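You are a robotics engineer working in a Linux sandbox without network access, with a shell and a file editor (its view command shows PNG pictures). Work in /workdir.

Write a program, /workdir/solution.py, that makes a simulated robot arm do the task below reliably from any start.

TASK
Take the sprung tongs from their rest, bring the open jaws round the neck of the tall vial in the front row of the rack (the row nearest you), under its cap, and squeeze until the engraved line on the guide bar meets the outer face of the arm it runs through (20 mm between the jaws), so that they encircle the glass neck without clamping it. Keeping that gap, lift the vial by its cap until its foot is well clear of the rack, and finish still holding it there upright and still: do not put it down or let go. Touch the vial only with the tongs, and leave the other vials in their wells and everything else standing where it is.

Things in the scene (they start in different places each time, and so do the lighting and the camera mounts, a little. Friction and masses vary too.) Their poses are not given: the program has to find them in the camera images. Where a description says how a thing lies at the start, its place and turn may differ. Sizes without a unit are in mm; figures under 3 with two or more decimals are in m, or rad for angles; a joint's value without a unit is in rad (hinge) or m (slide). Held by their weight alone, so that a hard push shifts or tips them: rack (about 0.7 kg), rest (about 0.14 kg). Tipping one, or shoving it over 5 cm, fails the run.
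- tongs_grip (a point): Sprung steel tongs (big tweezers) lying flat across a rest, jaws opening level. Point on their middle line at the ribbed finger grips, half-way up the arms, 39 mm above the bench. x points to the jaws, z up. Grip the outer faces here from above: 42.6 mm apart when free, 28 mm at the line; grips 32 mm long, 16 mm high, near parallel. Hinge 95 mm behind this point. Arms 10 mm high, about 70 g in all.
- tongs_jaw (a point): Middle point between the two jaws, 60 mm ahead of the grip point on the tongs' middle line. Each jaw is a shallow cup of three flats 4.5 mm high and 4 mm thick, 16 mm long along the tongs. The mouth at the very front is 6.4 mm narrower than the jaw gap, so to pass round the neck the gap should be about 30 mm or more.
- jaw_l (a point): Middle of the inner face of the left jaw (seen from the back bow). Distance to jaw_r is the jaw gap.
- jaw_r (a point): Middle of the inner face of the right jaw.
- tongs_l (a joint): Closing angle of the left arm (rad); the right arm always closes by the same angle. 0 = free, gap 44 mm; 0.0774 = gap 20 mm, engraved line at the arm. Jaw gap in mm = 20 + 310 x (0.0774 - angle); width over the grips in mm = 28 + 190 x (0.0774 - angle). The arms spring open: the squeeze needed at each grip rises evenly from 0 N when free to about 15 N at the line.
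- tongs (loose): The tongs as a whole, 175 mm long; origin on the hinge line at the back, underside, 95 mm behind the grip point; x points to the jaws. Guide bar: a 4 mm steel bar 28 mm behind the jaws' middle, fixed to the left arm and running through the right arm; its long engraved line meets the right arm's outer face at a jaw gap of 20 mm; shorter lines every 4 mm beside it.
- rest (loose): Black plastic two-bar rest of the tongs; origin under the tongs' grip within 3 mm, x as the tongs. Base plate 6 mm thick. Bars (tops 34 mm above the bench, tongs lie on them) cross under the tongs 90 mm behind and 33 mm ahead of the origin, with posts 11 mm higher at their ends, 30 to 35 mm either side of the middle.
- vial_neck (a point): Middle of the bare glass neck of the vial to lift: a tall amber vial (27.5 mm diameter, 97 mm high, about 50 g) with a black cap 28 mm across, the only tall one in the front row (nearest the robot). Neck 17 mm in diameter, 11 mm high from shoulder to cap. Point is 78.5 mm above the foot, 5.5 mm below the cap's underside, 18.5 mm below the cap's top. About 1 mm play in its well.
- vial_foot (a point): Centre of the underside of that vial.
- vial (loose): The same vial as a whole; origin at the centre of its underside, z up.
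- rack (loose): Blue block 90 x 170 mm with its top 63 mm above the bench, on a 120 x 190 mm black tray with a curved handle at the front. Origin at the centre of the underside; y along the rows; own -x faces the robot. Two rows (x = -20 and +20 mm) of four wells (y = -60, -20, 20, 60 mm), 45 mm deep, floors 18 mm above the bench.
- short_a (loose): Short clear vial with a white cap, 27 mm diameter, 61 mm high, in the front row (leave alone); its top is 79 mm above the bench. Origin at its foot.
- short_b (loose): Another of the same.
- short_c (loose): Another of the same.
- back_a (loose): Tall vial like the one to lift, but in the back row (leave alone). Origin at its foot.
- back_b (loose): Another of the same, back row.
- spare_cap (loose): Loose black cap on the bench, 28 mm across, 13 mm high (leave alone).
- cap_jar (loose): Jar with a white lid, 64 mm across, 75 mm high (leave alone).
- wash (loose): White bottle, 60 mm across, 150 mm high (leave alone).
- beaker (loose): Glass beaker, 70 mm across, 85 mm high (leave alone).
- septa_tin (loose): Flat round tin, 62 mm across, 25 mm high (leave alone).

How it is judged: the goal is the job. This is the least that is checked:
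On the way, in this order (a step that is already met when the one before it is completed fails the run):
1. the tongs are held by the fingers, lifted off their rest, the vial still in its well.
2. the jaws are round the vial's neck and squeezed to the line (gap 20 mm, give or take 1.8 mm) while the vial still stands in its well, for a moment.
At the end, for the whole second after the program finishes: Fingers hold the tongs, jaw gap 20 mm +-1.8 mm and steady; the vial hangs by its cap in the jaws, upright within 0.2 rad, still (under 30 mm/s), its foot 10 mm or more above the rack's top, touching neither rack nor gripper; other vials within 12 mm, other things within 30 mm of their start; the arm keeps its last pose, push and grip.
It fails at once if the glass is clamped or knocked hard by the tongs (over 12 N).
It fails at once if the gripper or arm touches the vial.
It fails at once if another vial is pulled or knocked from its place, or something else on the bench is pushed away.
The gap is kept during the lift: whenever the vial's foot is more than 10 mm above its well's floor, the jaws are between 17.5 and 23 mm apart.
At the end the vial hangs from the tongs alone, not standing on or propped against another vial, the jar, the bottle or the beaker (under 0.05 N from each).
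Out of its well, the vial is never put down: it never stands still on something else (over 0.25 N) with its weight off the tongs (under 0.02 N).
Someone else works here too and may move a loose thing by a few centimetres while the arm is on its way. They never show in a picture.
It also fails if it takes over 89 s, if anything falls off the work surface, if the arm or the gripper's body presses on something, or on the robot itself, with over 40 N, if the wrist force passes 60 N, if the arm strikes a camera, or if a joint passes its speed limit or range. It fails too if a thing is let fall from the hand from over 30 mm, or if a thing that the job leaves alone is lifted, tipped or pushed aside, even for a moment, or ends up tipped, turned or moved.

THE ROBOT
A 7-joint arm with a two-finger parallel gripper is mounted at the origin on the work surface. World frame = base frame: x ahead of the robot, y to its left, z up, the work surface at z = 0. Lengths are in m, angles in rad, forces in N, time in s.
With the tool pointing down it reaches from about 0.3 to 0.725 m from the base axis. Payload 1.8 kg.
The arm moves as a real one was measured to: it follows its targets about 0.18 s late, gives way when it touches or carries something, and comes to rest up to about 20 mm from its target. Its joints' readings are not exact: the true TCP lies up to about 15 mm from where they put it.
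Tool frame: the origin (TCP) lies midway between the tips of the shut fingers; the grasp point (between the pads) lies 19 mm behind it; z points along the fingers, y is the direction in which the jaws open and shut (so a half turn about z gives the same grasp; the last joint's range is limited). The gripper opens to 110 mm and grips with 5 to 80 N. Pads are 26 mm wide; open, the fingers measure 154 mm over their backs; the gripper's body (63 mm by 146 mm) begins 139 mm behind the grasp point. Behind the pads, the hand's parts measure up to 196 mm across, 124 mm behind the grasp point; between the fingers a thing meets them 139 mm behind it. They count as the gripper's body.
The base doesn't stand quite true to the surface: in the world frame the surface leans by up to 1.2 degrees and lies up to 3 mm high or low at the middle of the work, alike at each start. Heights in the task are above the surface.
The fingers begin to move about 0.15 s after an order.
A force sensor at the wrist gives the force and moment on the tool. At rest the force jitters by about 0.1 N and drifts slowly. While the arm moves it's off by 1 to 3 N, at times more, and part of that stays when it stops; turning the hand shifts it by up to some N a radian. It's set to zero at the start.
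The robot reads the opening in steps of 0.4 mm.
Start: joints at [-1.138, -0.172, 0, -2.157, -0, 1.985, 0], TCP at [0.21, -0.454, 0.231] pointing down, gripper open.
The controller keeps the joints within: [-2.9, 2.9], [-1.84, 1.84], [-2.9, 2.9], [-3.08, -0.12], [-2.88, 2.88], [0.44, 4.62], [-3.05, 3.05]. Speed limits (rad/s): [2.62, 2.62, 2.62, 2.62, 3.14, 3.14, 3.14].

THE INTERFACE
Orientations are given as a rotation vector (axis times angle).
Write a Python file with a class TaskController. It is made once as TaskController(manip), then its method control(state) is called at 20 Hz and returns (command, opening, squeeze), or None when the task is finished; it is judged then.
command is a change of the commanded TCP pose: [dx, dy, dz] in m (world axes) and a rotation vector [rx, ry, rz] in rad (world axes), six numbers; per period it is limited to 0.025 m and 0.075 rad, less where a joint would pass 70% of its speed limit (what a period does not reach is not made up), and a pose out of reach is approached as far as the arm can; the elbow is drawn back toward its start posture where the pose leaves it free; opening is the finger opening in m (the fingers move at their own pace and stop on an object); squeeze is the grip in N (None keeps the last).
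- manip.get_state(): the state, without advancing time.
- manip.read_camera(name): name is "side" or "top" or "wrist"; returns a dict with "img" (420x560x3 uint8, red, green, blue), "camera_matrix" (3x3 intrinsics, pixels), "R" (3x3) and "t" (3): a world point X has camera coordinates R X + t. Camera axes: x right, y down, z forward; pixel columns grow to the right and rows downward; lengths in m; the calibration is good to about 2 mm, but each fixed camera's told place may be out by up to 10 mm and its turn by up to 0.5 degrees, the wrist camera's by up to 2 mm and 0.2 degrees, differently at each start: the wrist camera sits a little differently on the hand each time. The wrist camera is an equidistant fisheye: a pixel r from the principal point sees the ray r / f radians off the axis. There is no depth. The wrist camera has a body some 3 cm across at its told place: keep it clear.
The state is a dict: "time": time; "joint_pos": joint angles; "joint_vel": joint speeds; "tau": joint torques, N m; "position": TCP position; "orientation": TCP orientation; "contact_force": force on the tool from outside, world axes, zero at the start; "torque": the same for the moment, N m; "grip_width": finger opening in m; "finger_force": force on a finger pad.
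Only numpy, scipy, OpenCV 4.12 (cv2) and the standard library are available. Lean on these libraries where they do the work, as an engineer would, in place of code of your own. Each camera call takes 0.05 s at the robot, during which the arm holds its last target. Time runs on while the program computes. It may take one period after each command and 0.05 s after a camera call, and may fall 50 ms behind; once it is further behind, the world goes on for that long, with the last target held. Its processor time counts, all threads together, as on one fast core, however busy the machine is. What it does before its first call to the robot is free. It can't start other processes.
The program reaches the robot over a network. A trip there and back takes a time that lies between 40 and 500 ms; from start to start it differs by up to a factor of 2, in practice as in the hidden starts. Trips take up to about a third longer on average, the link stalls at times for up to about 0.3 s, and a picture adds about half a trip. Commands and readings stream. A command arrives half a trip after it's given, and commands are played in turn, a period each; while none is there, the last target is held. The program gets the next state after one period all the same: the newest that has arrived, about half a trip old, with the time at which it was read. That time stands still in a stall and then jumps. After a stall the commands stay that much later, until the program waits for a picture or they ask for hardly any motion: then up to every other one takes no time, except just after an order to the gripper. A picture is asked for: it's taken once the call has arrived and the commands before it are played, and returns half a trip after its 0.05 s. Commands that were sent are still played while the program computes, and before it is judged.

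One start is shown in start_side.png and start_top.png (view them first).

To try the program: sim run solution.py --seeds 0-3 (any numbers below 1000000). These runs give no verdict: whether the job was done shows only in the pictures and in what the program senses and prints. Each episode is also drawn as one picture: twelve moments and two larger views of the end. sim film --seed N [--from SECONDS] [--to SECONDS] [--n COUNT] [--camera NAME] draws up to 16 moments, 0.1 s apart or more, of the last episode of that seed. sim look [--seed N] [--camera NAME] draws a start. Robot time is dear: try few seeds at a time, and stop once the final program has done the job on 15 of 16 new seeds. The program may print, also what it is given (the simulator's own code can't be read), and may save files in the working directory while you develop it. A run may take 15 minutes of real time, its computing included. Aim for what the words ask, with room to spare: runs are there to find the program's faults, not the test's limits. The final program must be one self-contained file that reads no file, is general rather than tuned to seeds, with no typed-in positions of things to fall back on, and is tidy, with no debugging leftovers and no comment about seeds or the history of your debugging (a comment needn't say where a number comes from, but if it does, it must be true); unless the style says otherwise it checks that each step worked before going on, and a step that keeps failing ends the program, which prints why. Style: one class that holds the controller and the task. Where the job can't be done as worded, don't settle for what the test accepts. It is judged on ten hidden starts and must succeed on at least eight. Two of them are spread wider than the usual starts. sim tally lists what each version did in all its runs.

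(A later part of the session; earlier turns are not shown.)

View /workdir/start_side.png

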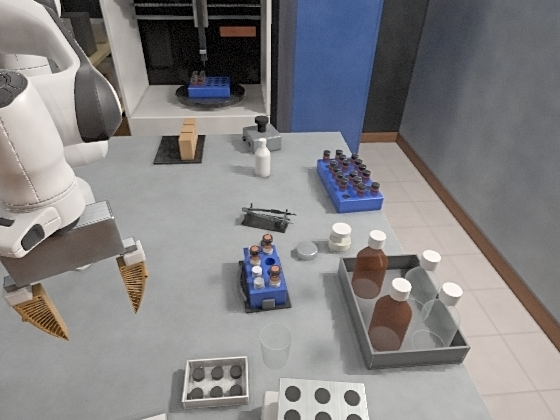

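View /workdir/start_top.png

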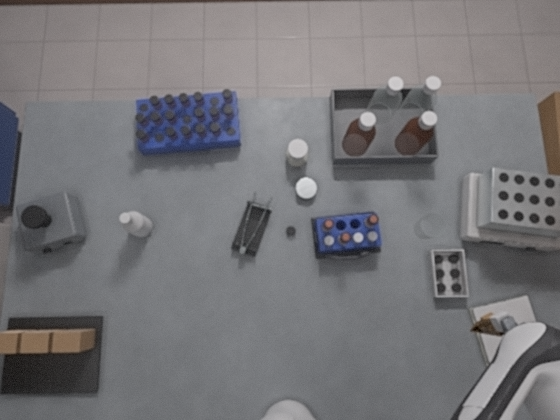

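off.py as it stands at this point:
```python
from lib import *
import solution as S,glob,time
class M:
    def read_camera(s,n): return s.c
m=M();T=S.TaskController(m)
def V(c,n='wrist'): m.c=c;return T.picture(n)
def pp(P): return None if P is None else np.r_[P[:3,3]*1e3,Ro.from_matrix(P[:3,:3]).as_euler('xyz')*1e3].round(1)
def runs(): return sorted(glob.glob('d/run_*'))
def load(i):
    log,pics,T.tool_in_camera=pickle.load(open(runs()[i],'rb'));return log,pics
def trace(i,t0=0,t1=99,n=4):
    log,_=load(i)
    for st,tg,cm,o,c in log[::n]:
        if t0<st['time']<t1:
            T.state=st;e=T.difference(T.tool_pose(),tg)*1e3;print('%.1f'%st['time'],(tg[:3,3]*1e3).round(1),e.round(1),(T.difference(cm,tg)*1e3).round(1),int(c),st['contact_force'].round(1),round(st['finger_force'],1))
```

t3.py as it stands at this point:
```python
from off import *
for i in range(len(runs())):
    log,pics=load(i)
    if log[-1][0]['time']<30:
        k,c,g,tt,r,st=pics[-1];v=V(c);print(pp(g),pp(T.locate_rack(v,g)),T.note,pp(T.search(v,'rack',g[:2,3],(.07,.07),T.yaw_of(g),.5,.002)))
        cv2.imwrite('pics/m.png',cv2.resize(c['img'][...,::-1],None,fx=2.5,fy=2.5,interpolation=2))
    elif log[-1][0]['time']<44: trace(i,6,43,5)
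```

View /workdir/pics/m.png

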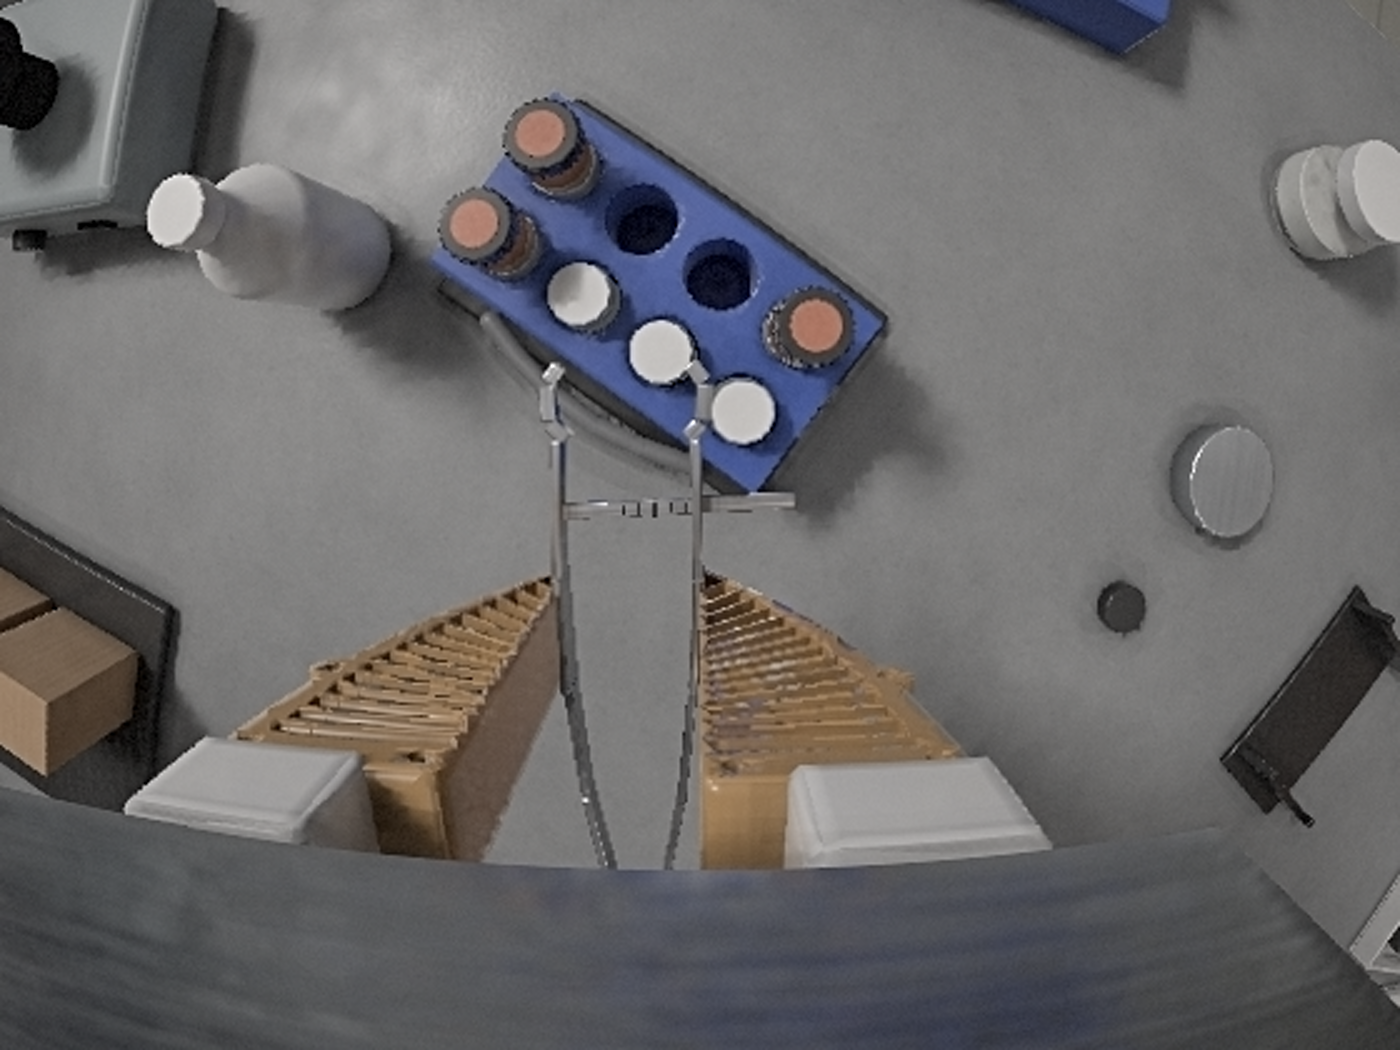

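```bash
cd /workdir; cat > t4.py <<'E'
from off import *
import sys
ims=[]
for i in map(int,sys.argv[1:]):
    log,pics=load(i);G=[p for p in pics if p[0]=='gap'];a=[p for p in G if p[2][1]>0][-1];row=[]
    for k,c,g,tt,r,st in (a,G[-1]):
        P=T.tool_at(V(c))@tt@T.pose([0,0,.002]);im=rect(c,P[:3,3],P[:3,:3],(15,76),(-27,22),.1,4);cv2.putText(im,'%s'%(r and round(r*1e3,2)),(5,20),0,.7,(0,255,255),2);row.append(im)
    ims.append(np.vstack(row))
cv2.imwrite('pics/m.png',np.hstack(ims))
E
python3 t4.py 0 1 2
```

View /workdir/pics/m.png

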